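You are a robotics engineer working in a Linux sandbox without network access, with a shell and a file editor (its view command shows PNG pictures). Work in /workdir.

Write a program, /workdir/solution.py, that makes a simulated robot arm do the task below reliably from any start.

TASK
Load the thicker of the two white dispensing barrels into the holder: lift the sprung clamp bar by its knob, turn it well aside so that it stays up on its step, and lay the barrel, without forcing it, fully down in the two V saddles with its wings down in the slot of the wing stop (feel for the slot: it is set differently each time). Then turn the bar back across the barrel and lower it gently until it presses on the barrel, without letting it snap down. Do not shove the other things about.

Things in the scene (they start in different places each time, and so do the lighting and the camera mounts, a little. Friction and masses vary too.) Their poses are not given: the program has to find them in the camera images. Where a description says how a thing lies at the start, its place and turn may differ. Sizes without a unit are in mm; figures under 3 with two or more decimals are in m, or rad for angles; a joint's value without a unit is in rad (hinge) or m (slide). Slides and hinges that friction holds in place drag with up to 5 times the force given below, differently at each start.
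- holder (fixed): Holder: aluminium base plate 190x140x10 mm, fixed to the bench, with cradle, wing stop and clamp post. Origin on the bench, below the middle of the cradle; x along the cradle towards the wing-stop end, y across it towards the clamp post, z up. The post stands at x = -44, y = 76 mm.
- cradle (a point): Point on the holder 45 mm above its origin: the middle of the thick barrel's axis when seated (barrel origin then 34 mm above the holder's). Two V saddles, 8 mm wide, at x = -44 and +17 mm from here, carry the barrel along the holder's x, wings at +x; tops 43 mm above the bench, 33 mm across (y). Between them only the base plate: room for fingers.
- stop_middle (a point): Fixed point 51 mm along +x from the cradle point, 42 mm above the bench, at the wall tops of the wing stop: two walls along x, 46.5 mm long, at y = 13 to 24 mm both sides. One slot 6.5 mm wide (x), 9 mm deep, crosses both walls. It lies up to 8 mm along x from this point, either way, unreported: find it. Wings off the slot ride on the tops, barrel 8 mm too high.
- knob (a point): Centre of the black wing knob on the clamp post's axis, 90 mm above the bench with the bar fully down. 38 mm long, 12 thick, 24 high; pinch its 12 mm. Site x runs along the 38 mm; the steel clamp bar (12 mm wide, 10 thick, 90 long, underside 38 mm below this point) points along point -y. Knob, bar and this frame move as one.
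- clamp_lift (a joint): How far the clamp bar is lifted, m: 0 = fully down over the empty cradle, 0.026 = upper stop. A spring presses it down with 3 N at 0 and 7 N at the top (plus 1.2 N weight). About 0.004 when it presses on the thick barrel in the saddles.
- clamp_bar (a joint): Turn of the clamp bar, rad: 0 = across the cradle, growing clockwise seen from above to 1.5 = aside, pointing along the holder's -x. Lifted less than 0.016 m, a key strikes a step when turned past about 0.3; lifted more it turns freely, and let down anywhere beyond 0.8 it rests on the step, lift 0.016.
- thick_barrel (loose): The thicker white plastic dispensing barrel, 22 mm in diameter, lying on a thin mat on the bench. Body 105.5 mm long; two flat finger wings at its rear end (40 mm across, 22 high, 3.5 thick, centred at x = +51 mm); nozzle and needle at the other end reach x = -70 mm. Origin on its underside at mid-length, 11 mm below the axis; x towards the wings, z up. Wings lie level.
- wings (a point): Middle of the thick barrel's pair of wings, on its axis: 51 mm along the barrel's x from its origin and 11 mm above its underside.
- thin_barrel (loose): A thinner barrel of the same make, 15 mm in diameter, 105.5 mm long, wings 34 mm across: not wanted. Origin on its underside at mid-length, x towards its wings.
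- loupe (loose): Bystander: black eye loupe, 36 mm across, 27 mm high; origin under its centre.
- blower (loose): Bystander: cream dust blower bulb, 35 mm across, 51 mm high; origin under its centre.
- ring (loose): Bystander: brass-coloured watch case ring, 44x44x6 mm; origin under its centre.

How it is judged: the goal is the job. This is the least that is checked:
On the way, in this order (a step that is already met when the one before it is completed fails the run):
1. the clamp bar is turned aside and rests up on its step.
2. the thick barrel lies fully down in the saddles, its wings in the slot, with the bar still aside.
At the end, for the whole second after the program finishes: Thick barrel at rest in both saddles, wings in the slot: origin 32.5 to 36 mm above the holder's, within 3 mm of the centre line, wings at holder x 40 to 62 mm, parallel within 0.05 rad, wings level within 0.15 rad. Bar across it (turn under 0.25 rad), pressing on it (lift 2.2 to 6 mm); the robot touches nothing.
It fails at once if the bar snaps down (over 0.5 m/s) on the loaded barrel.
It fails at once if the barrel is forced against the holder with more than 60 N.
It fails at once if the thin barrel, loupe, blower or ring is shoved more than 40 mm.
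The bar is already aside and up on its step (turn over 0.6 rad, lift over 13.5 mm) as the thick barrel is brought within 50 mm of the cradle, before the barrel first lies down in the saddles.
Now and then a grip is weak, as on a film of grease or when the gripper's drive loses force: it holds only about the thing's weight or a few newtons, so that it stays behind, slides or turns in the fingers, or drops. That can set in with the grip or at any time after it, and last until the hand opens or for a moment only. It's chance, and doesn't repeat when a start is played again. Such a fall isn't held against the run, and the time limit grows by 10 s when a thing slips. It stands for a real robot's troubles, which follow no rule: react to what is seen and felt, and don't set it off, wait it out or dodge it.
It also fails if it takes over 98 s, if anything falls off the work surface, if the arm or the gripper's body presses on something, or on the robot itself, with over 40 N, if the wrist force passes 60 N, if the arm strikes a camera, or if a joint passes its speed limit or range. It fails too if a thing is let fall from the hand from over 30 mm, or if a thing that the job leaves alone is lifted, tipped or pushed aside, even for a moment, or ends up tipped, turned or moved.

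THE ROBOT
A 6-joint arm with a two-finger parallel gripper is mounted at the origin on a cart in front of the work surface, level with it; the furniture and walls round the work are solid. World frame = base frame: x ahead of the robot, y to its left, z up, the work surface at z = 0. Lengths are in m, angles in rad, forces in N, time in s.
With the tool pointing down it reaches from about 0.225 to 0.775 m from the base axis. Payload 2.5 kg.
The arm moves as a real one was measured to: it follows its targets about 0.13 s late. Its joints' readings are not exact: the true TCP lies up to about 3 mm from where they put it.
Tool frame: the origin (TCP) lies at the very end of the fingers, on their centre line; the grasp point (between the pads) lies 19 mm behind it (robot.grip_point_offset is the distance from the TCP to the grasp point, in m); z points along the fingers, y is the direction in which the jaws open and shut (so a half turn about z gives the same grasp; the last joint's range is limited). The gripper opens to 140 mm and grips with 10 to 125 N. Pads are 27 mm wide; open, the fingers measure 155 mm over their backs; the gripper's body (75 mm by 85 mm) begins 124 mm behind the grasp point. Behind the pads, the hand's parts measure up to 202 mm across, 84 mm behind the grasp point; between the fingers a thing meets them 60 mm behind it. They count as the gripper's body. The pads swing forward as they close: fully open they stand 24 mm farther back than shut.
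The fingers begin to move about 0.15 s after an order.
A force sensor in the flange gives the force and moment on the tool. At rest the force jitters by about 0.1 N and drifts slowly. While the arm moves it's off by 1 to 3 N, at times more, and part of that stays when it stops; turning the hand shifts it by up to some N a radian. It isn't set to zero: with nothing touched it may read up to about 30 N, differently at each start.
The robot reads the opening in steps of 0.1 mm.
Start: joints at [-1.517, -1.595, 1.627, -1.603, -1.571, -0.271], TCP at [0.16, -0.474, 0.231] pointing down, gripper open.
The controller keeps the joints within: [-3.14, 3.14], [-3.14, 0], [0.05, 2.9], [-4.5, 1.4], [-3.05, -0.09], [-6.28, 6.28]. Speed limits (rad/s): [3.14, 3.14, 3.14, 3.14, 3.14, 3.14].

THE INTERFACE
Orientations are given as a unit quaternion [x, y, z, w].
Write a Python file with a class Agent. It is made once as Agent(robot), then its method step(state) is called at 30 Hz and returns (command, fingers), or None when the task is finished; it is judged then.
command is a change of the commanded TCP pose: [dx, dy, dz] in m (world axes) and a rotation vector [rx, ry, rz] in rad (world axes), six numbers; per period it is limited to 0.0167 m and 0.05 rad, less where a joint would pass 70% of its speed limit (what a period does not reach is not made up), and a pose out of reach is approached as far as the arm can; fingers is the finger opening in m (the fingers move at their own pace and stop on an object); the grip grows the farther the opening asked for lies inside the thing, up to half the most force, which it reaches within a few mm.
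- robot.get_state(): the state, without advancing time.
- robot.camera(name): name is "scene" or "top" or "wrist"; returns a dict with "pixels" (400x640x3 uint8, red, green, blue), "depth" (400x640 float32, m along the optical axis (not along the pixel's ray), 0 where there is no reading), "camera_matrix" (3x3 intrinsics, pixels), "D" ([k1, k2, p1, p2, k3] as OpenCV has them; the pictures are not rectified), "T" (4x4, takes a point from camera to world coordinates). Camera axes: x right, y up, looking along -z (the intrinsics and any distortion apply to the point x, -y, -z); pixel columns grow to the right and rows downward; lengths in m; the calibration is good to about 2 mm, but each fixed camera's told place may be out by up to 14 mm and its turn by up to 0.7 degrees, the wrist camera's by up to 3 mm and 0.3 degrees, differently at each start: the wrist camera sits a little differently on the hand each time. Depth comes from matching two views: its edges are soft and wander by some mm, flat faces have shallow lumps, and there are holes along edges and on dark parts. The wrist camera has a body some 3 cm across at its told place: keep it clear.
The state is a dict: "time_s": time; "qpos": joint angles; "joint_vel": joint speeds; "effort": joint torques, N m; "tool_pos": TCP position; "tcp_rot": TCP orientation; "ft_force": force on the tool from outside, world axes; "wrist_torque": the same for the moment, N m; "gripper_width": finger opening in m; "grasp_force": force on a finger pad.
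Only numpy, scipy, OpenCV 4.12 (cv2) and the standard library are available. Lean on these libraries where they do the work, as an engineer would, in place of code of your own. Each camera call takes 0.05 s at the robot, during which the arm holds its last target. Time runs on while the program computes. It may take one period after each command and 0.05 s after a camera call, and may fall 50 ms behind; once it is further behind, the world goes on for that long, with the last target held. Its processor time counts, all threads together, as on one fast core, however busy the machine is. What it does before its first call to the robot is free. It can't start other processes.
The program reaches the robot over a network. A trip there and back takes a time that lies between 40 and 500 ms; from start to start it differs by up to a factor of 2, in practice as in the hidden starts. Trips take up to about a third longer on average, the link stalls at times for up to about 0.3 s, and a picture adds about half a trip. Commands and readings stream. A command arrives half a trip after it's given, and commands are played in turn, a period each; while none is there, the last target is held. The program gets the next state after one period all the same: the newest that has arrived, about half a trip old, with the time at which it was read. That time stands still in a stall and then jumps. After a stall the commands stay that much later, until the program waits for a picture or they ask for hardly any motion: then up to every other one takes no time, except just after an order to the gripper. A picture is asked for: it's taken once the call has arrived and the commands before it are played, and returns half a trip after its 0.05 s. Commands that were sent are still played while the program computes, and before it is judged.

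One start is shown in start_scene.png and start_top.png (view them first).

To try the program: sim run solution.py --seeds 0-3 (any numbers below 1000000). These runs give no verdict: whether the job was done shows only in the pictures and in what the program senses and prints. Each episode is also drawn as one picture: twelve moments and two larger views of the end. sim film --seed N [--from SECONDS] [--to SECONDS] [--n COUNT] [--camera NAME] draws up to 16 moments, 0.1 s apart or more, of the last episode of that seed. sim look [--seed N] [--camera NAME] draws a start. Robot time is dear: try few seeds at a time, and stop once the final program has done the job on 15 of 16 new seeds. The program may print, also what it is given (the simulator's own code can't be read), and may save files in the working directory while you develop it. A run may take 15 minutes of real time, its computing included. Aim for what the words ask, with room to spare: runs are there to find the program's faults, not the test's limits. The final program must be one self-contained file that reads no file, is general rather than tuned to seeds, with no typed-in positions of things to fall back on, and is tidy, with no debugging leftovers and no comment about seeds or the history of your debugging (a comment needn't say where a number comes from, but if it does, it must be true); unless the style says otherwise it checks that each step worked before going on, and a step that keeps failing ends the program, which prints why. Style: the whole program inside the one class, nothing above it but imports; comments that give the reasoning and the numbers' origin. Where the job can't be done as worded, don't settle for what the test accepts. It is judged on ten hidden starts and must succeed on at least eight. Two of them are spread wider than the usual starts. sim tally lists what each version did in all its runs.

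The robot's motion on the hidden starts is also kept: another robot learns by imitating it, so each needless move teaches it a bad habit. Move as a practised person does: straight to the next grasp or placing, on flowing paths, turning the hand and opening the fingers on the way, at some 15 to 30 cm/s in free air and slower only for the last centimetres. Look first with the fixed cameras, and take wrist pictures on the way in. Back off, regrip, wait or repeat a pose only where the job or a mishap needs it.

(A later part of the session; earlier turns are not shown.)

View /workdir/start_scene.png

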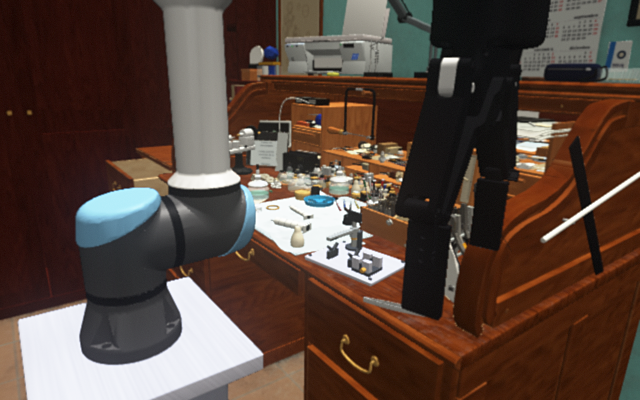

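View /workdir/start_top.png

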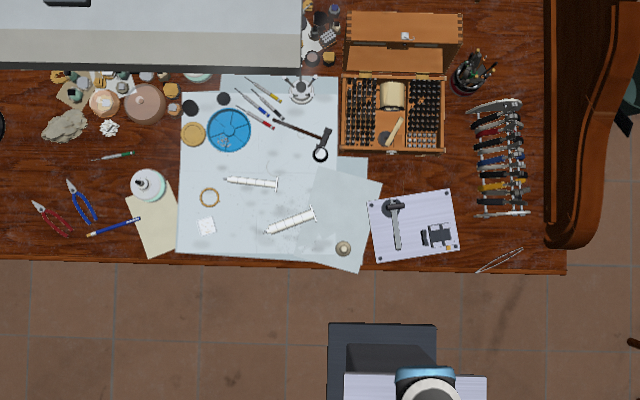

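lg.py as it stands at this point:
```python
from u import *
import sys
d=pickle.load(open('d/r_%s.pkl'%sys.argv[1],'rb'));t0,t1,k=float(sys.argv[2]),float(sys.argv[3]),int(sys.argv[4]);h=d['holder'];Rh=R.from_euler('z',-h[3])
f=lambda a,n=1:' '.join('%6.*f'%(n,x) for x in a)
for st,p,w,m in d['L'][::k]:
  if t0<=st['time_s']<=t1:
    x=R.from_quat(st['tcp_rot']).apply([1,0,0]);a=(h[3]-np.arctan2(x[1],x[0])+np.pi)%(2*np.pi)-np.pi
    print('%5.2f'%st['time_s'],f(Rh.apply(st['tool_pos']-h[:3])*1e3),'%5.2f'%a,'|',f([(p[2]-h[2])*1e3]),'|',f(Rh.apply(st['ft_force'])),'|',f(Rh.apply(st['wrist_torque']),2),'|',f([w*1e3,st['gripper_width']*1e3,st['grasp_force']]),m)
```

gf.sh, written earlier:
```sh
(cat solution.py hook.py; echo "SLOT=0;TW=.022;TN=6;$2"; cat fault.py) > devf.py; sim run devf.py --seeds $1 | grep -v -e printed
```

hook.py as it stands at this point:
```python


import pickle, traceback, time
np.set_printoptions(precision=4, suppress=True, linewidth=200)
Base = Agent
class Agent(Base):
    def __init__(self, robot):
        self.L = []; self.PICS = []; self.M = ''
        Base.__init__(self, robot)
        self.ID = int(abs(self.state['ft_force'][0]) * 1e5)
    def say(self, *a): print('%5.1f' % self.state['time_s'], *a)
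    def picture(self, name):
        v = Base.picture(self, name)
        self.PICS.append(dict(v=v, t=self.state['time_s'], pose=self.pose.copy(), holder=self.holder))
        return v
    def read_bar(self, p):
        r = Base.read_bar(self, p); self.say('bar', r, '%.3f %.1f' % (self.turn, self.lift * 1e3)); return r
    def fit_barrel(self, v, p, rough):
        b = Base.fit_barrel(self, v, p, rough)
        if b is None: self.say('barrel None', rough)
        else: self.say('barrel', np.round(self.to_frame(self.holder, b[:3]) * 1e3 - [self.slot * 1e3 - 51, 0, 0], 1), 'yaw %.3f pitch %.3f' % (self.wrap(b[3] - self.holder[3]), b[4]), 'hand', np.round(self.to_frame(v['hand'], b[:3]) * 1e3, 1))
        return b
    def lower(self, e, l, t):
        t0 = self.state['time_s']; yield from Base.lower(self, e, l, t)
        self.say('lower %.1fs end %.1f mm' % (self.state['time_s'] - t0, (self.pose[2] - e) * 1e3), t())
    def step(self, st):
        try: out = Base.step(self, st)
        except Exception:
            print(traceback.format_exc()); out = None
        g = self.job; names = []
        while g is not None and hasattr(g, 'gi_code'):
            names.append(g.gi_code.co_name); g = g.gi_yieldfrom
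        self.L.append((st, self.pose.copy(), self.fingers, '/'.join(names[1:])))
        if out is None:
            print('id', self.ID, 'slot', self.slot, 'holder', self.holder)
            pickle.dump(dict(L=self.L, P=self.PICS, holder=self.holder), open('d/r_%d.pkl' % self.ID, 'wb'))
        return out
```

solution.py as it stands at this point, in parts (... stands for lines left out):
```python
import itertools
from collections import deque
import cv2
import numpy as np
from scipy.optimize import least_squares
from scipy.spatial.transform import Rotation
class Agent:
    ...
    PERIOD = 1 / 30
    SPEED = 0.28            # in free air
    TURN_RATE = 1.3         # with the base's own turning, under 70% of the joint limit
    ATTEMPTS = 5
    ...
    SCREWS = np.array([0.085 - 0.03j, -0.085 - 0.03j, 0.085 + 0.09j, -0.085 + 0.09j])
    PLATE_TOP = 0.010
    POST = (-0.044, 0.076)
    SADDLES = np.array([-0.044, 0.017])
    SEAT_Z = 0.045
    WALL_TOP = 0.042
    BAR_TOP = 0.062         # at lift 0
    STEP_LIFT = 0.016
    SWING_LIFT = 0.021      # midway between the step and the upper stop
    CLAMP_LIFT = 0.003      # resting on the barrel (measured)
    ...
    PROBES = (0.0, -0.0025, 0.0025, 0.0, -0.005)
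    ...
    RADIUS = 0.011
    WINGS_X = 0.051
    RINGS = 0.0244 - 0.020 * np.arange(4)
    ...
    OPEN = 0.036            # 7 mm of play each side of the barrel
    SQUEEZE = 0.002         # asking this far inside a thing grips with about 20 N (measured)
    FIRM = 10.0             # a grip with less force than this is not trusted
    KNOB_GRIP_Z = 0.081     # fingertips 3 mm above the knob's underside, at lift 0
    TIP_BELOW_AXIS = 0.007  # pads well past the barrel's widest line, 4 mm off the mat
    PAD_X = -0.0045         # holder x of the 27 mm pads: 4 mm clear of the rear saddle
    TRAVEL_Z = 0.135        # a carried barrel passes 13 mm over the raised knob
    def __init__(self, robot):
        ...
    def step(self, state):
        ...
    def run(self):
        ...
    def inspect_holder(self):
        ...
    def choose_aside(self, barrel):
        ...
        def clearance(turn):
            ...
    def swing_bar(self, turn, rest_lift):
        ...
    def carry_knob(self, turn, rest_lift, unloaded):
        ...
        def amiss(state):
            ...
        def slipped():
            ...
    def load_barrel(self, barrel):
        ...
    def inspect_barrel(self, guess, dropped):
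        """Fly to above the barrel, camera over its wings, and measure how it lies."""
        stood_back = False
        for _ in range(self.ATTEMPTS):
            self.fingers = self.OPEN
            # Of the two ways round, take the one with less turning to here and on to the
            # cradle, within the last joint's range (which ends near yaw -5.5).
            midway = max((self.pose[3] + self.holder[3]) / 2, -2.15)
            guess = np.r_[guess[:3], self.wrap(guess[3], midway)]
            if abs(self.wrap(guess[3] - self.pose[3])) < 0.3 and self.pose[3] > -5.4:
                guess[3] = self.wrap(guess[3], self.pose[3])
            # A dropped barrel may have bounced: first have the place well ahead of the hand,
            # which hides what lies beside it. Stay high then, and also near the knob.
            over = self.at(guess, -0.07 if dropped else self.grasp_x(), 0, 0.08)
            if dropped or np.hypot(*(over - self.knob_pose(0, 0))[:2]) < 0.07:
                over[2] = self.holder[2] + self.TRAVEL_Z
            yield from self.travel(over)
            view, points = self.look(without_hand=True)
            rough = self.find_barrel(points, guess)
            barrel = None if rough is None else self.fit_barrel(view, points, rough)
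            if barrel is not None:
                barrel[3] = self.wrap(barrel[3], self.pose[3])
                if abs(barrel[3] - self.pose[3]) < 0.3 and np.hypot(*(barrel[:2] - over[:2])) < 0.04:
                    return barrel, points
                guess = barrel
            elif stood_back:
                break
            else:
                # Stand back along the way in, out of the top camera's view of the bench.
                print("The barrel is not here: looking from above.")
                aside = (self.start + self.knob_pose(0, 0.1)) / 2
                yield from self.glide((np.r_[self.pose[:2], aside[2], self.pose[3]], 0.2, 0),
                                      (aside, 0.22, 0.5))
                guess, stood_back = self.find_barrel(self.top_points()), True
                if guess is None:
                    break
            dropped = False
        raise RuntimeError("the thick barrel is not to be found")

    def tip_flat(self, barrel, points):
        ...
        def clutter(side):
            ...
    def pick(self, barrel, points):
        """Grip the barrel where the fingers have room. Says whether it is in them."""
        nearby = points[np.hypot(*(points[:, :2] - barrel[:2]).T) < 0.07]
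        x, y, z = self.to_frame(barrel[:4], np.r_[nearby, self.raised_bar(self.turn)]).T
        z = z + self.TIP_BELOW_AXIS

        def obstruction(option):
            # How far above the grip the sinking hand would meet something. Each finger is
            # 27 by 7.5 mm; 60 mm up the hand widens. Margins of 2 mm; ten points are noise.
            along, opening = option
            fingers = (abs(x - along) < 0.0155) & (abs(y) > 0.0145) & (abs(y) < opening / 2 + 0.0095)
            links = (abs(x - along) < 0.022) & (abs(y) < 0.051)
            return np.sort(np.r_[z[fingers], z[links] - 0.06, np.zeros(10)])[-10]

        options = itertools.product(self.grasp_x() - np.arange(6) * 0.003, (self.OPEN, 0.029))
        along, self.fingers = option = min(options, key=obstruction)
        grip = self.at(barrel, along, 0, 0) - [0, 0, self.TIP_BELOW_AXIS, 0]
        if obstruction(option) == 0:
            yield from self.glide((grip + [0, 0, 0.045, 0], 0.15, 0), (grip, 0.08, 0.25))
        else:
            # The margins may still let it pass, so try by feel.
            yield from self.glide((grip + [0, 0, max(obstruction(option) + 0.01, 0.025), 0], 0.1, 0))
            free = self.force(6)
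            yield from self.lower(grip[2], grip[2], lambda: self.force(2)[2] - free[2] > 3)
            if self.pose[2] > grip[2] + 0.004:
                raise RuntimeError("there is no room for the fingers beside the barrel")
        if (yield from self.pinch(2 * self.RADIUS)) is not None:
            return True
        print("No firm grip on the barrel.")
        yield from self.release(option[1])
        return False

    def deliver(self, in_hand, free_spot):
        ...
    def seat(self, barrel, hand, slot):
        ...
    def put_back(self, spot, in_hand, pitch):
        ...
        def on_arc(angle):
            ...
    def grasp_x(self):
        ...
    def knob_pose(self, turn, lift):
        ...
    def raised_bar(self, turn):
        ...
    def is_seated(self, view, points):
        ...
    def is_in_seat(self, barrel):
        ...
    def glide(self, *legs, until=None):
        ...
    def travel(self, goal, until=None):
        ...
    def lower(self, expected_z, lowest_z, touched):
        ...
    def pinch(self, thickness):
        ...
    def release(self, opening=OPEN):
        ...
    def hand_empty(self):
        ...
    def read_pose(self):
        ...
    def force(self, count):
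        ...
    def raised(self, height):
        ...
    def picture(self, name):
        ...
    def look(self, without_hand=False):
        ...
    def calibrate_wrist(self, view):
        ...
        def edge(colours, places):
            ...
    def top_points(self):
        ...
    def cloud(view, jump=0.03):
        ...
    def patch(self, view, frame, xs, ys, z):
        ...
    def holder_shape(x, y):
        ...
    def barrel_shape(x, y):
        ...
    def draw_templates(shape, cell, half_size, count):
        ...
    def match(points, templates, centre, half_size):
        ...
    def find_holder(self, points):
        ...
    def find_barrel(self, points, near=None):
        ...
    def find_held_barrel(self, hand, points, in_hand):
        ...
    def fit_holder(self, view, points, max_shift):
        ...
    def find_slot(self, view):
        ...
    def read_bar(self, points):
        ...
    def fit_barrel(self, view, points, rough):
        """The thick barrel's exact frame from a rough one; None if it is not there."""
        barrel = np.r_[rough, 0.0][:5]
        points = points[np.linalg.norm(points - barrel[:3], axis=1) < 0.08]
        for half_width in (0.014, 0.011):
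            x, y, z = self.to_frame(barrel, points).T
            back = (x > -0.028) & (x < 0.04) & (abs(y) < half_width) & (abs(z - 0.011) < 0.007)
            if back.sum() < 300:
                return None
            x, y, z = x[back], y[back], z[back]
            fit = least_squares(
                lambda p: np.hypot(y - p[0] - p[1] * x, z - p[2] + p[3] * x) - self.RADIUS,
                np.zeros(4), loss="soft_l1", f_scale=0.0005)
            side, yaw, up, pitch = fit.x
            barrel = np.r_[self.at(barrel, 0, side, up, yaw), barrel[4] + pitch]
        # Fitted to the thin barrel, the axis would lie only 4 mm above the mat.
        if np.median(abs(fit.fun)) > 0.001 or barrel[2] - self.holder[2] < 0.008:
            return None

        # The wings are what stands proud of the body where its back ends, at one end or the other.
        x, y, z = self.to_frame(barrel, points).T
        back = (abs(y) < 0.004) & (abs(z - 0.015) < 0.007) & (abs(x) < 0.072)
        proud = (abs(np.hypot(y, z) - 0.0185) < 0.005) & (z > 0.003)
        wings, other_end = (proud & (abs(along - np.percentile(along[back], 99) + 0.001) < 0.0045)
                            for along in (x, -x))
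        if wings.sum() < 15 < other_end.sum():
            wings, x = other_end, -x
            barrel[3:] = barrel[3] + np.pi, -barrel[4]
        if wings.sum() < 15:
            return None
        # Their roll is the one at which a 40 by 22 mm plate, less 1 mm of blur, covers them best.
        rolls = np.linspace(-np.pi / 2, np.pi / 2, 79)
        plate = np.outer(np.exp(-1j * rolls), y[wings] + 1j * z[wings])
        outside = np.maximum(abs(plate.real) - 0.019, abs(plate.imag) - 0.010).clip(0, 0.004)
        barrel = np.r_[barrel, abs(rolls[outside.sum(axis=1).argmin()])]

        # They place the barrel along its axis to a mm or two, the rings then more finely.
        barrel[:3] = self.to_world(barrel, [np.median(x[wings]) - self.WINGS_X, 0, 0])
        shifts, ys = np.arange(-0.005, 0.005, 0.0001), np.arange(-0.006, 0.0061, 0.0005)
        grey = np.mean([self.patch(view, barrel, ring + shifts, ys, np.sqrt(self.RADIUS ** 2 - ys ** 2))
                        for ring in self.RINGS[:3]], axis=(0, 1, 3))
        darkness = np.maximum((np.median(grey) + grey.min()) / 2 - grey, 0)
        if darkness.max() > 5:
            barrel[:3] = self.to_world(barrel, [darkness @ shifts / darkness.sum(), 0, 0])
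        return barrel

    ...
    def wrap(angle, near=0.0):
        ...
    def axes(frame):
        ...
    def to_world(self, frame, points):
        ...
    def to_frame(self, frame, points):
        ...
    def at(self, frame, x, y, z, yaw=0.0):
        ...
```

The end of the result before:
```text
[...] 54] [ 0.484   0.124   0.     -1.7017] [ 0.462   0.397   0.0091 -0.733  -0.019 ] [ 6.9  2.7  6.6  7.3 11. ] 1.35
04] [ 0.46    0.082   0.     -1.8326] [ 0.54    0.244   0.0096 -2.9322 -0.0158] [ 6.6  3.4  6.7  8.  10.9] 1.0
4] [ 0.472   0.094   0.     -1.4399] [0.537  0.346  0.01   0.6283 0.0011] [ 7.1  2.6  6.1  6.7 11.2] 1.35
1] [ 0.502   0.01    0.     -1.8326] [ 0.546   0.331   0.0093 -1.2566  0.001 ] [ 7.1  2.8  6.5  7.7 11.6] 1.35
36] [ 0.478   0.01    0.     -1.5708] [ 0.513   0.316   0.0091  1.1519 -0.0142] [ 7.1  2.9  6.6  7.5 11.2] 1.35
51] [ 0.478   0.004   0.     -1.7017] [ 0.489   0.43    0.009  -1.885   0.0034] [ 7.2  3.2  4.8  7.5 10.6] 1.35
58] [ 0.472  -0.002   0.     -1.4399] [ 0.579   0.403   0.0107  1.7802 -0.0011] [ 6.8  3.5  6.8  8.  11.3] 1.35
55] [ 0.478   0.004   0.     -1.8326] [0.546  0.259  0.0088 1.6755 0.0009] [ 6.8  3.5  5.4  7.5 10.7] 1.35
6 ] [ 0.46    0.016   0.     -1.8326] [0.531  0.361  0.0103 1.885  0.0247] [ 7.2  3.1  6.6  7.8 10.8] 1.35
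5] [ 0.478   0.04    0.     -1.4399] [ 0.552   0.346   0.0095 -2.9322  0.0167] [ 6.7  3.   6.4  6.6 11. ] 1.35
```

```bash
cd /workdir; python3 - <<'E'
s=open('solution.py').read()
def rep(a,b):
    global s
    assert s.count(a)==1,a
    s=s.replace(a,b)
def between(a,b,new):
    global s
    i=s.index(a);j=s.index(b,i);s=s[:i]+new+s[j:]
between("            rough = self.find_barrel(points, guess)","            elif stood_back:",'''            rough = self.find_barrel(points, guess)
            barrel = None if rough is None else self.fit_barrel(view, points, rough)
            guess = rough if barrel is None else barrel
            if guess is not None and (abs(self.wrap(guess[3] - over[3])) > 0.3
                                      or np.hypot(*(guess[:2] - over[:2])) > 0.04):
                pass    # seen from too far off, perhaps half hidden: go over it
            elif barrel is not None:
                barrel[3] = self.wrap(barrel[3], over[3])
                return barrel, points
''')
between("            if guess is not None and (abs","            dropped = False\n        raise",'''            dropped = False
            if guess is not None and (abs(self.wrap(guess[3] - over[3])) > 0.3
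                                      or np.hypot(*(guess[:2] - over[:2])) > 0.04):
                continue    # seen from too far off, perhaps half hidden: go over it
            if barrel is not None:
                barrel[3] = self.wrap(barrel[3], over[3])
                return barrel, points
            if stood_back:
                break
            # Stand back along the way in, out of the top camera's view of the bench.
            print("The barrel is not here: looking from above.")
            aside = (self.start + self.knob_pose(0, 0.1)) / 2
            yield from self.glide((self.raised(aside[2] - self.pose[2]), 0.2, 0), (aside, 0.22, 0.5))
            guess, stood_back = self.find_barrel(self.top_points()), True
            if guess is None:
                break
''')
rep("            dropped = False\n        raise","        raise")
rep('''        proud = (abs(np.hypot''','''        if not back.any():
            return None
        proud = (abs(np.hypot''')
open('solution.py','w').write(s)
E
sed -i "s/'yaw %.3f pitch %.3f' % (self.wrap(b\[3\] - self.holder\[3\]), b\[4\])/'yaw %.3f pitch %.3f roll %.2f' % (self.wrap(b[3] - self.holder[3]), b[4], b[5])/" hook.py
sh gf.sh 21 "FAULTS=['knob_close','drop_mid'];SLOT=.003"; sh gf.sh 22 "FAULTS=['drop_holder']"
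```

```text
seed 21: ran (36.01 s, 0.64 s of it while the program computed)
  peaks (forces smoothed over 0.04 s; joint_speed as a share of its limit): {'wrist_N': 14.08, 'joint_speed': 0.56}
      3.6 bar True 0.033 -0.1
      7.8 lower 0.7s end -0.8 mm True
      8.2 bar True 1.327 15.6
     10.2 barrel [-280.2   19.1   12.8] yaw -2.498 pitch 0.001 roll 0.00 hand [  5.7  -1.9 -79.4]
     12.9 INJECT drop_mid
    The barrel slipped out of the fingers.
     14.0 barrel [-202.    19.7   12.7] yaw -1.850 pitch -0.003 roll 0.04 hand [  55.1  -13.8 -122.2]
     15.1 barrel [-202.2   19.9   12.7] yaw -1.861 pitch -0.003 roll 0.00 hand [  9.3  -0.3 -82.7]
     19.4 barrel [  0.7   0.2 104.8] yaw 0.004 pitch 0.003 roll 0.00 hand [9.5 0.1 7. ]
     21.1 lower 0.8s end 4.6 mm True
    The wings touched the walls, not the slot.
     21.8 barrel [ 0.7  0.6 99.7] yaw 0.001 pitch -0.017 roll 0.00 hand [9.6 0.  7.2]
     24.4 lower 1.7s end -1.4 mm True
     26.5 bar True 1.326 15.8
     26.5 barrel [-2.1 -0.1 44.7] yaw 0.004 pitch 0.002 roll 0.00 hand [ 84.   24.5 -93.8]
     28.4 INJECT knob_close
    The knob slipped.
     29.4 lower 0.6s end -0.9 mm True
     29.8 bar True 0.709 15.8
    The bar lies at turn 0.71, lift 0.0158: gripping again.
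     33.3 lower 1.7s end -0.8 mm True
     33.7 bar True -0.028 2.9
     34.6 barrel [-1.8  0.2 45. ] yaw -0.003 pitch -0.003 roll 0.04 hand [ 47.2 -75.8 -38.3]
    Done: the barrel is seated and the bar presses on it.
    id 407745 slot 0.05601956563261589 holder [ 0.4783  0.0078 -0.0006 -1.6196]
seed 21 drawn, picture: /workdir/pics/film_34_21.png
1 run
seed 22: ran (37.61 s, 0.55 s of it while the program computed)
  peaks (forces smoothed over 0.04 s; joint_speed as a share of its limit): {'wrist_N': 48.11, 'joint_speed': 0.53}
      3.3 bar True 0.071 -0.5
      7.7 lower 0.9s end -0.9 mm True
      8.1 bar True 1.327 15.6
     10.7 barrel [-354.7    6.7   12.8] yaw 2.916 pitch -0.005 roll 0.00 hand [  7.5   0.1 -77.8]
     15.1 INJECT drop_holder
    The barrel slipped out of the fingers.
     16.6 barrel None [ 0.4211  0.1138  0.0107  0.6283 -0.0382]
     19.6 barrel [-116.8  -32.2   12.2] yaw 2.090 pitch -0.050 roll 0.08 hand [  9.   -1.8 -82. ]
     22.9 lower 2.2s end 2.9 mm True
     25.8 barrel [  0.4   0.2 100. ] yaw 0.008 pitch -0.034 roll 0.04 hand [3.3 0.  2. ]
     28.2 lower 1.6s end -1.3 mm True
     30.3 bar True 1.328 15.6
     30.3 barrel [ 0.5 -0.2 44.8] yaw 0.004 pitch -0.004 roll 0.04 hand [ 83.5  21.6 -93.7]
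     35.0 lower 1.7s end -0.8 mm True
     35.3 bar True -0.023 2.7
     36.2 barrel [ 0.5  0.2 44.8] yaw -0.005 pitch -0.004 roll 0.04 hand [ 43.6 -75.8 -38.4]
    Done: the barrel is seated and the bar presses on it.
    id 241560 slot 0.05009105664815935 holder [ 0.4686  0.0015 -0.0007 -1.482 ]
seed 22 drawn, picture: /workdir/pics/film_35_22.png
1 run
```

```bash
cd /workdir; python3 lg.py 241560 21.8 24 2; sim film --seed 22 --from 15 --to 24 --n 12 --camera wrist
```

```text
21.85 -115.6  -35.1   20.9 -2.09 |   18.2 |    6.4   -0.9  -10.8 |  -0.09  -0.52  -0.03 |   29.0   29.0    0.0 load_barrel/pick/lower/lower
21.92 -115.6  -35.0   20.2 -2.09 |   17.6 |    6.5   -0.4  -10.9 |  -0.11  -0.52  -0.04 |   29.0   29.0    0.0 load_barrel/pick/lower/lower
21.99 -115.6  -35.0   19.4 -2.09 |   16.8 |    6.5   -0.8  -10.6 |  -0.11  -0.52  -0.02 |   29.0   29.0    0.0 load_barrel/pick/lower/lower
22.05 -115.6  -35.1   18.8 -2.09 |   16.1 |    6.4   -0.6  -10.6 |  -0.10  -0.52  -0.04 |   29.0   29.0    0.0 load_barrel/pick/lower/lower
22.12 -115.6  -35.0   18.1 -2.09 |   15.4 |    6.1   -1.1  -10.9 |  -0.10  -0.52  -0.01 |   29.0   29.0    0.0 load_barrel/pick/lower/lower
22.18 -115.6  -35.0   17.4 -2.09 |   14.7 |    6.2   -1.0  -10.8 |  -0.10  -0.51  -0.01 |   29.0   29.0    0.0 load_barrel/pick/lower/lower
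22.25 -115.6  -35.0   16.7 -2.09 |   14.0 |    6.2   -1.1  -11.0 |  -0.11  -0.51  -0.01 |   29.0   29.0    0.0 load_barrel/pick/lower/lower
22.32 -115.6  -35.1   15.9 -2.09 |   13.3 |    6.2   -1.4  -10.6 |  -0.10  -0.51  -0.02 |   29.0   29.0    0.0 load_barrel/pick/lower/lower
22.38 -115.6  -35.0   15.3 -2.09 |   12.6 |    6.2   -0.8  -11.1 |  -0.12  -0.53  -0.02 |   29.0   29.0    0.0 load_barrel/pick/lower/lower
22.45 -115.6  -35.0   14.6 -2.09 |   11.9 |    5.8   -1.1  -11.4 |  -0.11  -0.52  -0.01 |   29.0   29.0    0.0 load_barrel/pick/lower/lower
22.52 -115.6  -35.1   13.8 -2.09 |   11.1 |    6.2   -0.9  -10.5 |  -0.09  -0.52  -0.01 |   29.0   29.0    0.0 load_barrel/pick/lower/lower
22.58 -115.6  -35.0   13.1 -2.09 |   10.5 |    6.0   -0.9  -10.5 |  -0.10  -0.51  -0.02 |   29.0   29.0    0.0 load_barrel/pick/lower/lower
22.65 -115.6  -35.0   12.4 -2.09 |    9.8 |    6.2   -0.6  -10.9 |  -0.10  -0.52  -0.01 |   29.0   29.0    0.0 load_barrel/pick/lower/lower
22.72 -115.6  -35.0   11.7 -2.09 |    9.0 |    6.3   -0.6  -10.9 |  -0.10  -0.52  -0.03 |   29.0   29.0    0.0 load_barrel/pick/lower/lower
22.79 -115.6  -35.1   10.9 -2.09 |    8.3 |    6.1   -0.8  -10.6 |  -0.09  -0.51  -0.02 |   29.0   29.0    0.0 load_barrel/pick/lower/lower
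22.86 -115.6  -35.0   10.2 -2.09 |    7.9 |    6.7   -2.4   -3.6 |  -0.55  -0.71  -0.05 |   20.0   29.0    3.7 load_barrel/pick/pinch
22.92 -115.4  -34.8   10.0 -2.09 |    7.9 |    5.8   -9.1   10.8 |  -2.81  -0.79  -0.17 |   20.0   29.0   10.7 load_barrel/pick/pinch
22.99 -115.3  -34.6    9.7 -2.09 |    7.9 |    5.3  -15.8   27.1 |  -5.14  -0.95  -0.31 |   20.0   29.0   18.9 load_barrel/pick/pinch
23.05 -115.2  -34.5    9.6 -2.09 |    7.9 |    4.9  -19.2   33.5 |  -6.24  -0.97  -0.40 |   20.0   28.9   22.2 load_barrel/pick/pinch
23.12 -114.7  -34.2    9.7 -2.09 |    8.0 |   21.8  -11.8   31.7 |  -3.79  -6.28  -0.23 |   20.0   25.1   22.2 load_barrel/deliver/travel/glide
23.18 -113.2  -33.3    9.9 -2.09 |    9.1 |   21.1   -9.7   25.9 |  -2.93  -6.22  -0.19 |   20.0   20.7   31.4 load_barrel/deliver/travel/glide
23.25 -113.2  -33.3    9.9 -2.09 |   13.0 |   20.7  -10.0   26.6 |  -3.11  -6.13  -0.19 |   20.0   20.7   31.9 load_barrel/deliver/travel/glide
23.32 -113.2  -33.3   10.0 -2.09 |   21.2 |   20.6   -8.9   23.7 |  -2.71  -6.08  -0.17 |   20.0   20.7   30.7 load_barrel/deliver/travel/glide
23.38 -113.3  -33.5   10.3 -2.09 |   33.0 |   21.4   -1.3    2.2 |  -0.06  -5.82   0.00 |   20.0   20.7   18.8 load_barrel/deliver/travel/glide
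23.46 -115.3  -35.0   12.0 -2.09 |   46.8 |    5.9   -1.2  -13.2 |  -0.17  -0.48  -0.01 |   20.0   20.6   16.8 load_barrel/deliver/travel/glide
23.52 -115.5  -35.4   16.6 -2.09 |   60.9 |    6.6   -1.5  -13.1 |  -0.13  -0.53  -0.01 |   20.0   20.6   16.8 load_barrel/deliver/travel/glide
23.58 -115.6  -35.3   25.6 -2.09 |   75.0 |    6.3   -1.4  -12.8 |  -0.11  -0.54  -0.02 |   20.0   20.6   16.8 load_barrel/deliver/travel/glide
23.65 -115.6  -35.1   37.3 -2.09 |   89.1 |    6.3   -1.8  -12.2 |  -0.12  -0.54  -0.01 |   20.0   20.6   16.8 load_barrel/deliver/travel/glide
23.73 -115.5  -34.9   52.2 -2.09 |  103.2 |    7.0   -0.6  -12.8 |  -0.09  -0.54  -0.03 |   20.0   20.6   16.8 load_barrel/deliver/travel/glide
23.78 -115.5  -34.8   64.4 -2.09 |  116.2 |    6.0   -1.1  -12.5 |  -0.12  -0.54  -0.01 |   20.0   20.6   16.8 load_barrel/deliver/travel/glide
23.85 -115.3  -34.7   78.4 -2.08 |  126.4 |    5.3   -1.7  -11.9 |  -0.13  -0.50  -0.00 |   20.0   20.6   16.8 load_barrel/deliver/travel/glide
23.92 -114.5  -34.4   92.4 -2.07 |  132.4 |    7.0   -1.5  -11.0 |  -0.13  -0.49  -0.02 |   20.0   20.6   16.8 load_barrel/deliver/travel/glide
23.98 -112.7  -33.8  105.9 -2.03 |  134.7 |    7.1   -1.3  -10.3 |  -0.14  -0.46  -0.02 |   20.0   20.6   16.8 load_barrel/deliver/travel/glide
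picture: /workdir/pics/part_0_22.png
```

```bash
cd /workdir; python3 - <<'E'
s=open('solution.py').read()
def between(a,b,new):
    global s
    i=s.index(a);j=s.index(b,i);s=s[:i]+new+s[j:]
between("            # The margins may still","        if (yield from self.pinch(2",'''            # The margins may still let it pass, so try by feel. Stopped short, the pads
            # will do as long as they reach past the barrel's widest line.
            risk = grip + [0, 0, obstruction(option) + 0.001, 0]
            yield from self.glide((risk + [0, 0, 0.03, 0], 0.15, 0), (risk + [0, 0, 0.005, 0], 0.06, 0.1))
            free = self.force(6)
            yield from self.lower(risk[2], grip[2], lambda: self.force(2)[2] - free[2] > 3)
            if self.pose[2] > grip[2] + 0.005:
                raise RuntimeError("there is no room for the fingers beside the barrel")
            yield from self.glide((self.raised(0.0013), 0.05, 0))
''')
open('solution.py','w').write(s)
E
sh gf.sh 1-3 "FAULTS=['drop_mid']" | grep -v -e ' bar T' -e drawn
```

```text
seed 1: ran (29.73 s, 0.79 s of it while the program computed)
  peaks (forces smoothed over 0.04 s; joint_speed as a share of its limit): {'wrist_N': 11.72, 'joint_speed': 0.56}
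      7.6 lower 0.6s end -0.8 mm True
      9.9 barrel [-279.   145.3   13.2] yaw -1.630 pitch 0.006 roll 0.00 hand [ -0.2  -1.9 -78.8]
     12.5 INJECT drop_mid
    The barrel slipped out of the fingers.
     13.8 barrel [-188.6  105.2   13. ] yaw -1.049 pitch 0.009 roll 0.00 hand [  35.1  -10.3 -121.8]
     14.8 barrel [-188.9  105.    13.1] yaw -1.050 pitch -0.000 roll 0.00 hand [  1.6  -0.3 -82.7]
     18.4 barrel [  0.3   0.6 104.2] yaw 0.006 pitch -0.001 roll 0.04 hand [ 1.6 -0.1  6.8]
     20.7 lower 1.4s end -1.2 mm True
     22.8 barrel [ 0.1 -0.2 44.6] yaw -0.004 pitch -0.005 roll 0.00 hand [ 82.4  19.1 -93.9]
     27.2 lower 1.5s end -0.8 mm True
     28.4 barrel [-0.2 -0.5 44.4] yaw -0.003 pitch -0.000 roll 0.04 hand [ 40.9 -76.5 -38.8]
    Done: the barrel is seated and the bar presses on it.
    id 75082 slot 0.04814709064319416 holder [ 0.4866  0.0197 -0.0005 -1.3353]
seed 2: ran (30.36 s, 0.41 s of it while the program computed)
  peaks (forces smoothed over 0.04 s; joint_speed as a share of its limit): {'wrist_N': 12.19, 'joint_speed': 0.43}
      7.5 lower 0.6s end -0.8 mm True
     10.3 barrel [-324.2  -22.9   13. ] yaw 0.537 pitch -0.001 roll 0.04 hand [  4.6  -2.8 -78.9]
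     13.1 INJECT drop_mid
    The barrel slipped out of the fingers.
     14.4 barrel [-183.2  -10.    12.8] yaw 0.290 pitch 0.000 roll 0.00 hand [  21.2    9.9 -122.3]
     18.2 barrel [ -0.    0.1 104.9] yaw -0.002 pitch 0.002 roll 0.00 hand [5.8 0.1 7.2]
     20.9 lower 1.7s end -0.9 mm True
     23.0 barrel [ 0.3 -0.1 44.7] yaw -0.003 pitch 0.003 roll 0.00 hand [ 83.5  23.2 -94.1]
     27.6 lower 1.7s end -0.8 mm True
     28.9 barrel [ 0.4 -0.3 45. ] yaw -0.003 pitch 0.002 roll 0.04 hand [ 45.6 -76.3 -38.2]
    Done: the barrel is seated and the bar presses on it.
    id 24447 slot 0.05224093087590648 holder [ 0.4915  0.0093 -0.0011 -1.7688]
seed 3: ran (34.97 s, 0.78 s of it while the program computed)
  peaks (forces smoothed over 0.04 s; joint_speed as a share of its limit): {'wrist_N': 15.12, 'joint_speed': 0.49}
      7.6 lower 0.6s end -0.9 mm True
     10.8 barrel [-297.5   33.6   13.2] yaw 2.715 pitch 0.003 roll 0.04 hand [ -3.4   2.2 -78.2]
     13.9 INJECT drop_mid
    The barrel slipped out of the fingers.
     15.1 barrel [-174.1   23.8   12.8] yaw -2.439 pitch 0.007 roll 0.00 hand [  55.8    5.3 -122.1]
     16.3 barrel [-174.8   24.    13.1] yaw -2.443 pitch 0.006 roll 0.04 hand [  0.4  -0.6 -82.5]
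     19.5 lower 1.6s end -2.9 mm False
     23.0 barrel [  0.6   0.3 102.8] yaw -0.001 pitch 0.008 roll 0.04 hand [15.2  0.   5.4]
     25.5 lower 1.6s end -1.5 mm True
     27.6 barrel [ 0.  -0.1 44.5] yaw 0.008 pitch -0.004 roll 0.00 hand [ 82.   16.3 -94. ]
     32.4 lower 1.8s end -0.8 mm True
     33.6 barrel [-0.3 -0.3 44.2] yaw -0.002 pitch -0.004 roll 0.04 hand [ 37.6 -76.3 -39. ]
    Done: the barrel is seated and the bar presses on it.
    id 281988 slot 0.04494214426025393 holder [ 0.477   0.0211 -0.0003 -1.5626]
3 run
```

```bash
cd /workdir; cat > roll.py <<'E'

Dev = Agent
class Agent(Dev):
    first = True; rot = None
    def deliver(self, in_hand, spot):
        if not self.first: return (yield from Dev.deliver(self, in_hand, spot))
        self.first = False
        yield from self.glide((self.raised(.03), .1, 0))
        ax = np.array([np.cos(self.pose[3]), np.sin(self.pose[3]), 0]); ax *= -np.sign(ax[1])
        def roll(s):
            for _ in range(42): self.rot = s * ax * .03; yield np.zeros(4)
            self.rot = None
        yield from roll(1)
        yield from self.glide((self.raised(-.008), .05, 0))
        for _ in range(10): yield np.zeros(4)
        yield from self.release()
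        yield from self.glide((self.raised(.06) + [-.03, 0, 0, 0], .1, 0))
        yield from roll(-1)
        yield from self.glide((self.pose + [.03, 0, 0, 0], .1, 0))
        for _ in range(10): yield np.zeros(4)
        return False
    def step(self, st):
        out = Dev.step(self, st)
        if out is not None and self.rot is not None: out[0][3:] += self.rot
        return out
E
cat solution.py hook.py roll.py > devr.py; sim run devr.py --seeds 22
```

```text
seed 22: ran (35.92 s, 0.45 s of it while the program computed)
  peaks (forces smoothed over 0.04 s; joint_speed as a share of its limit): {'wrist_N': 13.26, 'joint_speed': 0.57}
  printed:
      3.3 bar True 0.066 -0.5
      7.8 lower 0.9s end -0.9 mm True
      8.1 bar True 1.327 15.6
     10.7 barrel [-354.7    6.7   12.8] yaw 2.914 pitch -0.005 roll 0.00 hand [  7.5   0.1 -77.8]
     18.8 barrel [-353.7   15.    12.9] yaw 2.905 pitch -0.002 roll 0.04 hand [  4.5  -8.4 -77.4]
     24.2 barrel [  0.7   0.3 104.7] yaw 0.006 pitch 0.002 roll 0.04 hand [ 3.6 -0.   7. ]
     26.6 lower 1.5s end -0.9 mm True
     28.7 bar True 1.332 15.6
     28.7 barrel [ 0.5 -0.2 44.8] yaw -0.000 pitch -0.000 roll 0.00 hand [ 83.4  21.6 -93.7]
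     33.4 lower 1.7s end -0.8 mm True
     33.7 bar True -0.021 2.7
     34.5 barrel [ 0.5  0.4 44.8] yaw -0.010 pitch -0.002 roll 0.00 hand [ 43.6 -75.6 -38.4]
    Done: the barrel is seated and the bar presses on it.
    id 241560 slot 0.05008503633988557 holder [ 0.4685  0.0015 -0.0007 -1.4816]
seed 22 drawn, picture: /workdir/pics/film_39_22.png
1 run
```

```bash
cd /workdir; sed -i 's/range(42)/range(50)/; s/self.raised(-.008)/self.raised(-.004)/; s/yield from self.release()/yield from self.release(.028)/; s/self.raised(.06) + \[-.03, 0, 0, 0\], .1, 0))/self.raised(0) + [-.035, 0, 0, 0], .05, 0), (self.raised(.07) + [-.035, 0, 0, 0], .1, 0))/' roll.py; cat solution.py hook.py roll.py > devr.py; sim run devr.py --seeds 22
```

```text
seed 22: stopped at 14.93 s: the arm or the gripper's body pressed on something with over 40 N (14.93 s, 0.38 s of it while the program computed)
  peaks (forces smoothed over 0.04 s; joint_speed as a share of its limit): {'wrist_N': 49.29, 'joint_speed': 0.61}
  printed:
      3.3 bar True 0.066 -0.5
      7.7 lower 0.9s end -0.9 mm True
      8.1 bar True 1.328 15.6
     10.8 barrel [-354.7    6.8   12.8] yaw 2.918 pitch -0.006 roll 0.00 hand [  7.5  -0.  -77.8]
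seed 22 drawn, picture: /workdir/pics/film_40_22.png
1 run
```

```bash
cd /workdir; sed -i 's/self.raised(.03), .1/self.raised(.05), .1/; s/range(50)/range(51)/;s/self.raised(-.004)/self.raised(-.001)/' roll.py; cat solution.py hook.py roll.py > devr.py; sim run devr.py --seeds 22
```

```text
seed 22: stopped at 15.57 s: the arm or the gripper's body pressed on something with over 40 N (15.57 s, 0.55 s of it while the program computed)
  peaks (forces smoothed over 0.04 s; joint_speed as a share of its limit): {'wrist_N': 46.23, 'joint_speed': 0.63}
  printed:
      3.5 bar True 0.067 -0.4
      8.1 lower 1.0s end -0.9 mm True
      8.5 bar True 1.325 15.6
     11.2 barrel [-354.7    6.7   12.9] yaw 2.923 pitch -0.004 roll 0.00 hand [  7.5   0.  -77.8]
seed 22 drawn, picture: /workdir/pics/film_41_22.png
1 run
```

```bash
cd /workdir; cat > roll.py <<'E'

Dev = Agent
class Agent(Dev):
    tipped = False; rot = None; ATTEMPTS = 9; n = 0
    def tip_flat(self, b, p):
        self.tipped = True; return (yield from Dev.tip_flat(self, b, p))
    def deliver(self, in_hand, spot):
        if self.tipped or self.n > 4: return (yield from Dev.deliver(self, in_hand, spot))
        self.n += 1
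        yield from self.glide((self.raised(.05), .15, 0))
        ax = np.array([np.cos(self.pose[3]), np.sin(self.pose[3]), 0]); ax *= -np.sign(ax[1])
        def roll(s):
            for _ in range(36 + self.n): self.rot = s * ax * .03; yield np.zeros(4)
            self.rot = None
        yield from roll(1)
        for _ in range(6): yield np.zeros(4)
        yield from self.release(.06)
        yield from self.glide((self.raised(.05), .15, 0))
        yield from roll(-1)
        return False
    def step(self, st):
        out = Dev.step(self, st)
        if out is not None and self.rot is not None: out[0][3:] += self.rot
        return out
E
cat solution.py hook.py roll.py > devr.py; sim run devr.py --seeds 22
```

```text
seed 22: ran (62.39 s, 0.78 s of it while the program computed)
  peaks (forces smoothed over 0.04 s; joint_speed as a share of its limit): {'wrist_N': 13.15, 'joint_speed': 0.54}
  printed:
      3.3 bar True 0.066 -0.5
      7.7 lower 0.9s end -0.9 mm True
      8.1 bar True 1.328 15.6
     10.8 barrel [-354.7    6.8   12.8] yaw 2.918 pitch -0.006 roll 0.00 hand [  7.5  -0.  -77.8]
     17.5 barrel [-353.    10.5   12.8] yaw 2.837 pitch -0.004 roll 0.00 hand [  2.6  -3.6 -80.4]
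     24.2 barrel [-351.2   14.3   12.9] yaw 2.774 pitch -0.003 roll 0.04 hand [  2.9  -4.  -80.3]
     31.1 barrel [-349.4   18.5   12.9] yaw 2.721 pitch -0.004 roll 0.04 hand [  3.4  -4.3 -80.4]
     38.0 barrel [-347.3   23.3   12.9] yaw 2.674 pitch -0.004 roll 0.00 hand [  3.6  -5.1 -80.4]
     45.1 barrel [-344.2   27.4   12.9] yaw 2.610 pitch 0.000 roll 0.04 hand [  2.7  -4.9 -80.4]
     50.7 barrel [  0.6   0.3 105. ] yaw -0.002 pitch 0.003 roll 0.04 hand [3.5 0.  7. ]
     53.0 lower 1.4s end -0.8 mm True
     55.1 bar True 1.329 15.6
     55.1 barrel [ 0.4 -0.2 44.7] yaw -0.001 pitch -0.003 roll 0.00 hand [ 83.4  21.7 -93.8]
     59.8 lower 1.7s end -0.8 mm True
     60.1 bar True -0.022 2.8
     61.0 barrel [ 0.5  0.3 44.8] yaw -0.009 pitch -0.001 roll 0.00 hand [ 43.5 -75.7 -38.4]
    Done: the barrel is seated and the bar presses on it.
    id 241560 slot 0.05009092117132202 holder [ 0.4685  0.0014 -0.0007 -1.4817]
seed 22 drawn, picture: /workdir/pics/film_42_22.png
1 run
```

```bash
cd /workdir; sed -i 's/yield from self.glide((self.raised(.05), .15, 0))\n        ax/X/; 0,/self.raised(.05)/s//self.raised(.11)/; s/36 + self.n/47 + 2 * self.n/; s/self.n > 4/self.n > 2/' roll.py; cat solution.py hook.py roll.py > devr.py; sim run devr.py --seeds 22
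```

```text
seed 22: ran (57.36 s, 1.7 s of it while the program computed)
  peaks (forces smoothed over 0.04 s; joint_speed as a share of its limit): {'wrist_N': 13.66, 'joint_speed': 0.7}
  printed:
      3.4 bar True 0.066 -0.4
      7.8 lower 1.0s end -0.9 mm True
      8.1 bar True 1.328 15.6
     10.8 barrel [-354.7    6.8   12.8] yaw 2.918 pitch -0.006 roll 0.00 hand [  7.5   0.  -77.9]
     19.1 barrel [-341.2   68.3   17.5] yaw 2.741 pitch -0.087 roll 1.57 hand [  3.4 -62.5 -76.6]
     20.6 barrel [-340.8   68.2   17.4] yaw 2.745 pitch -0.092 roll 1.53 hand [  3.   -0.2 -82.8]
    The barrel lies with its wings on end: tipping it flat.
     25.3 barrel [-345.2   55.8   17.4] yaw 3.007 pitch -0.092 roll 1.53 hand [  2.5  -4.9 -78.9]
    The barrel lies with its wings on end: tipping it flat.
     29.9 barrel [-346.1   42.6   17.3] yaw -3.022 pitch -0.089 roll 1.53 hand [  2.5  -4.7 -78.9]
    The barrel lies with its wings on end: tipping it flat.
     34.5 barrel [-343.9   29.6   17.3] yaw -2.766 pitch -0.094 roll 1.53 hand [  2.6  -4.7 -78.9]
    The barrel lies with its wings on end: tipping it flat.
     39.0 barrel [-347.8   41.9   17.3] yaw -3.029 pitch -0.094 roll 1.57 hand [  2.6   5.2 -78.8]
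    The barrel lies with its wings on end: tipping it flat.
     43.6 barrel [-345.7   29.2   17.3] yaw -2.764 pitch -0.091 roll 1.53 hand [  2.6  -5.  -78.9]
    The barrel lies with its wings on end: tipping it flat.
     48.1 barrel [-349.7   41.5   17.3] yaw -3.025 pitch -0.092 roll 1.57 hand [  2.6   5.2 -78.8]
    The barrel lies with its wings on end: tipping it flat.
     52.6 barrel [-347.5   28.7   17.3] yaw -2.763 pitch -0.094 roll 1.53 hand [  2.7  -4.9 -78.9]
    The barrel lies with its wings on end: tipping it flat.
    Stopped: the barrel could not be seated.
    id 241560 slot 0.05009053720203123 holder [ 0.4689  0.0012 -0.0006 -1.482 ]
seed 22 drawn, picture: /workdir/pics/film_43_22.png
1 run
```

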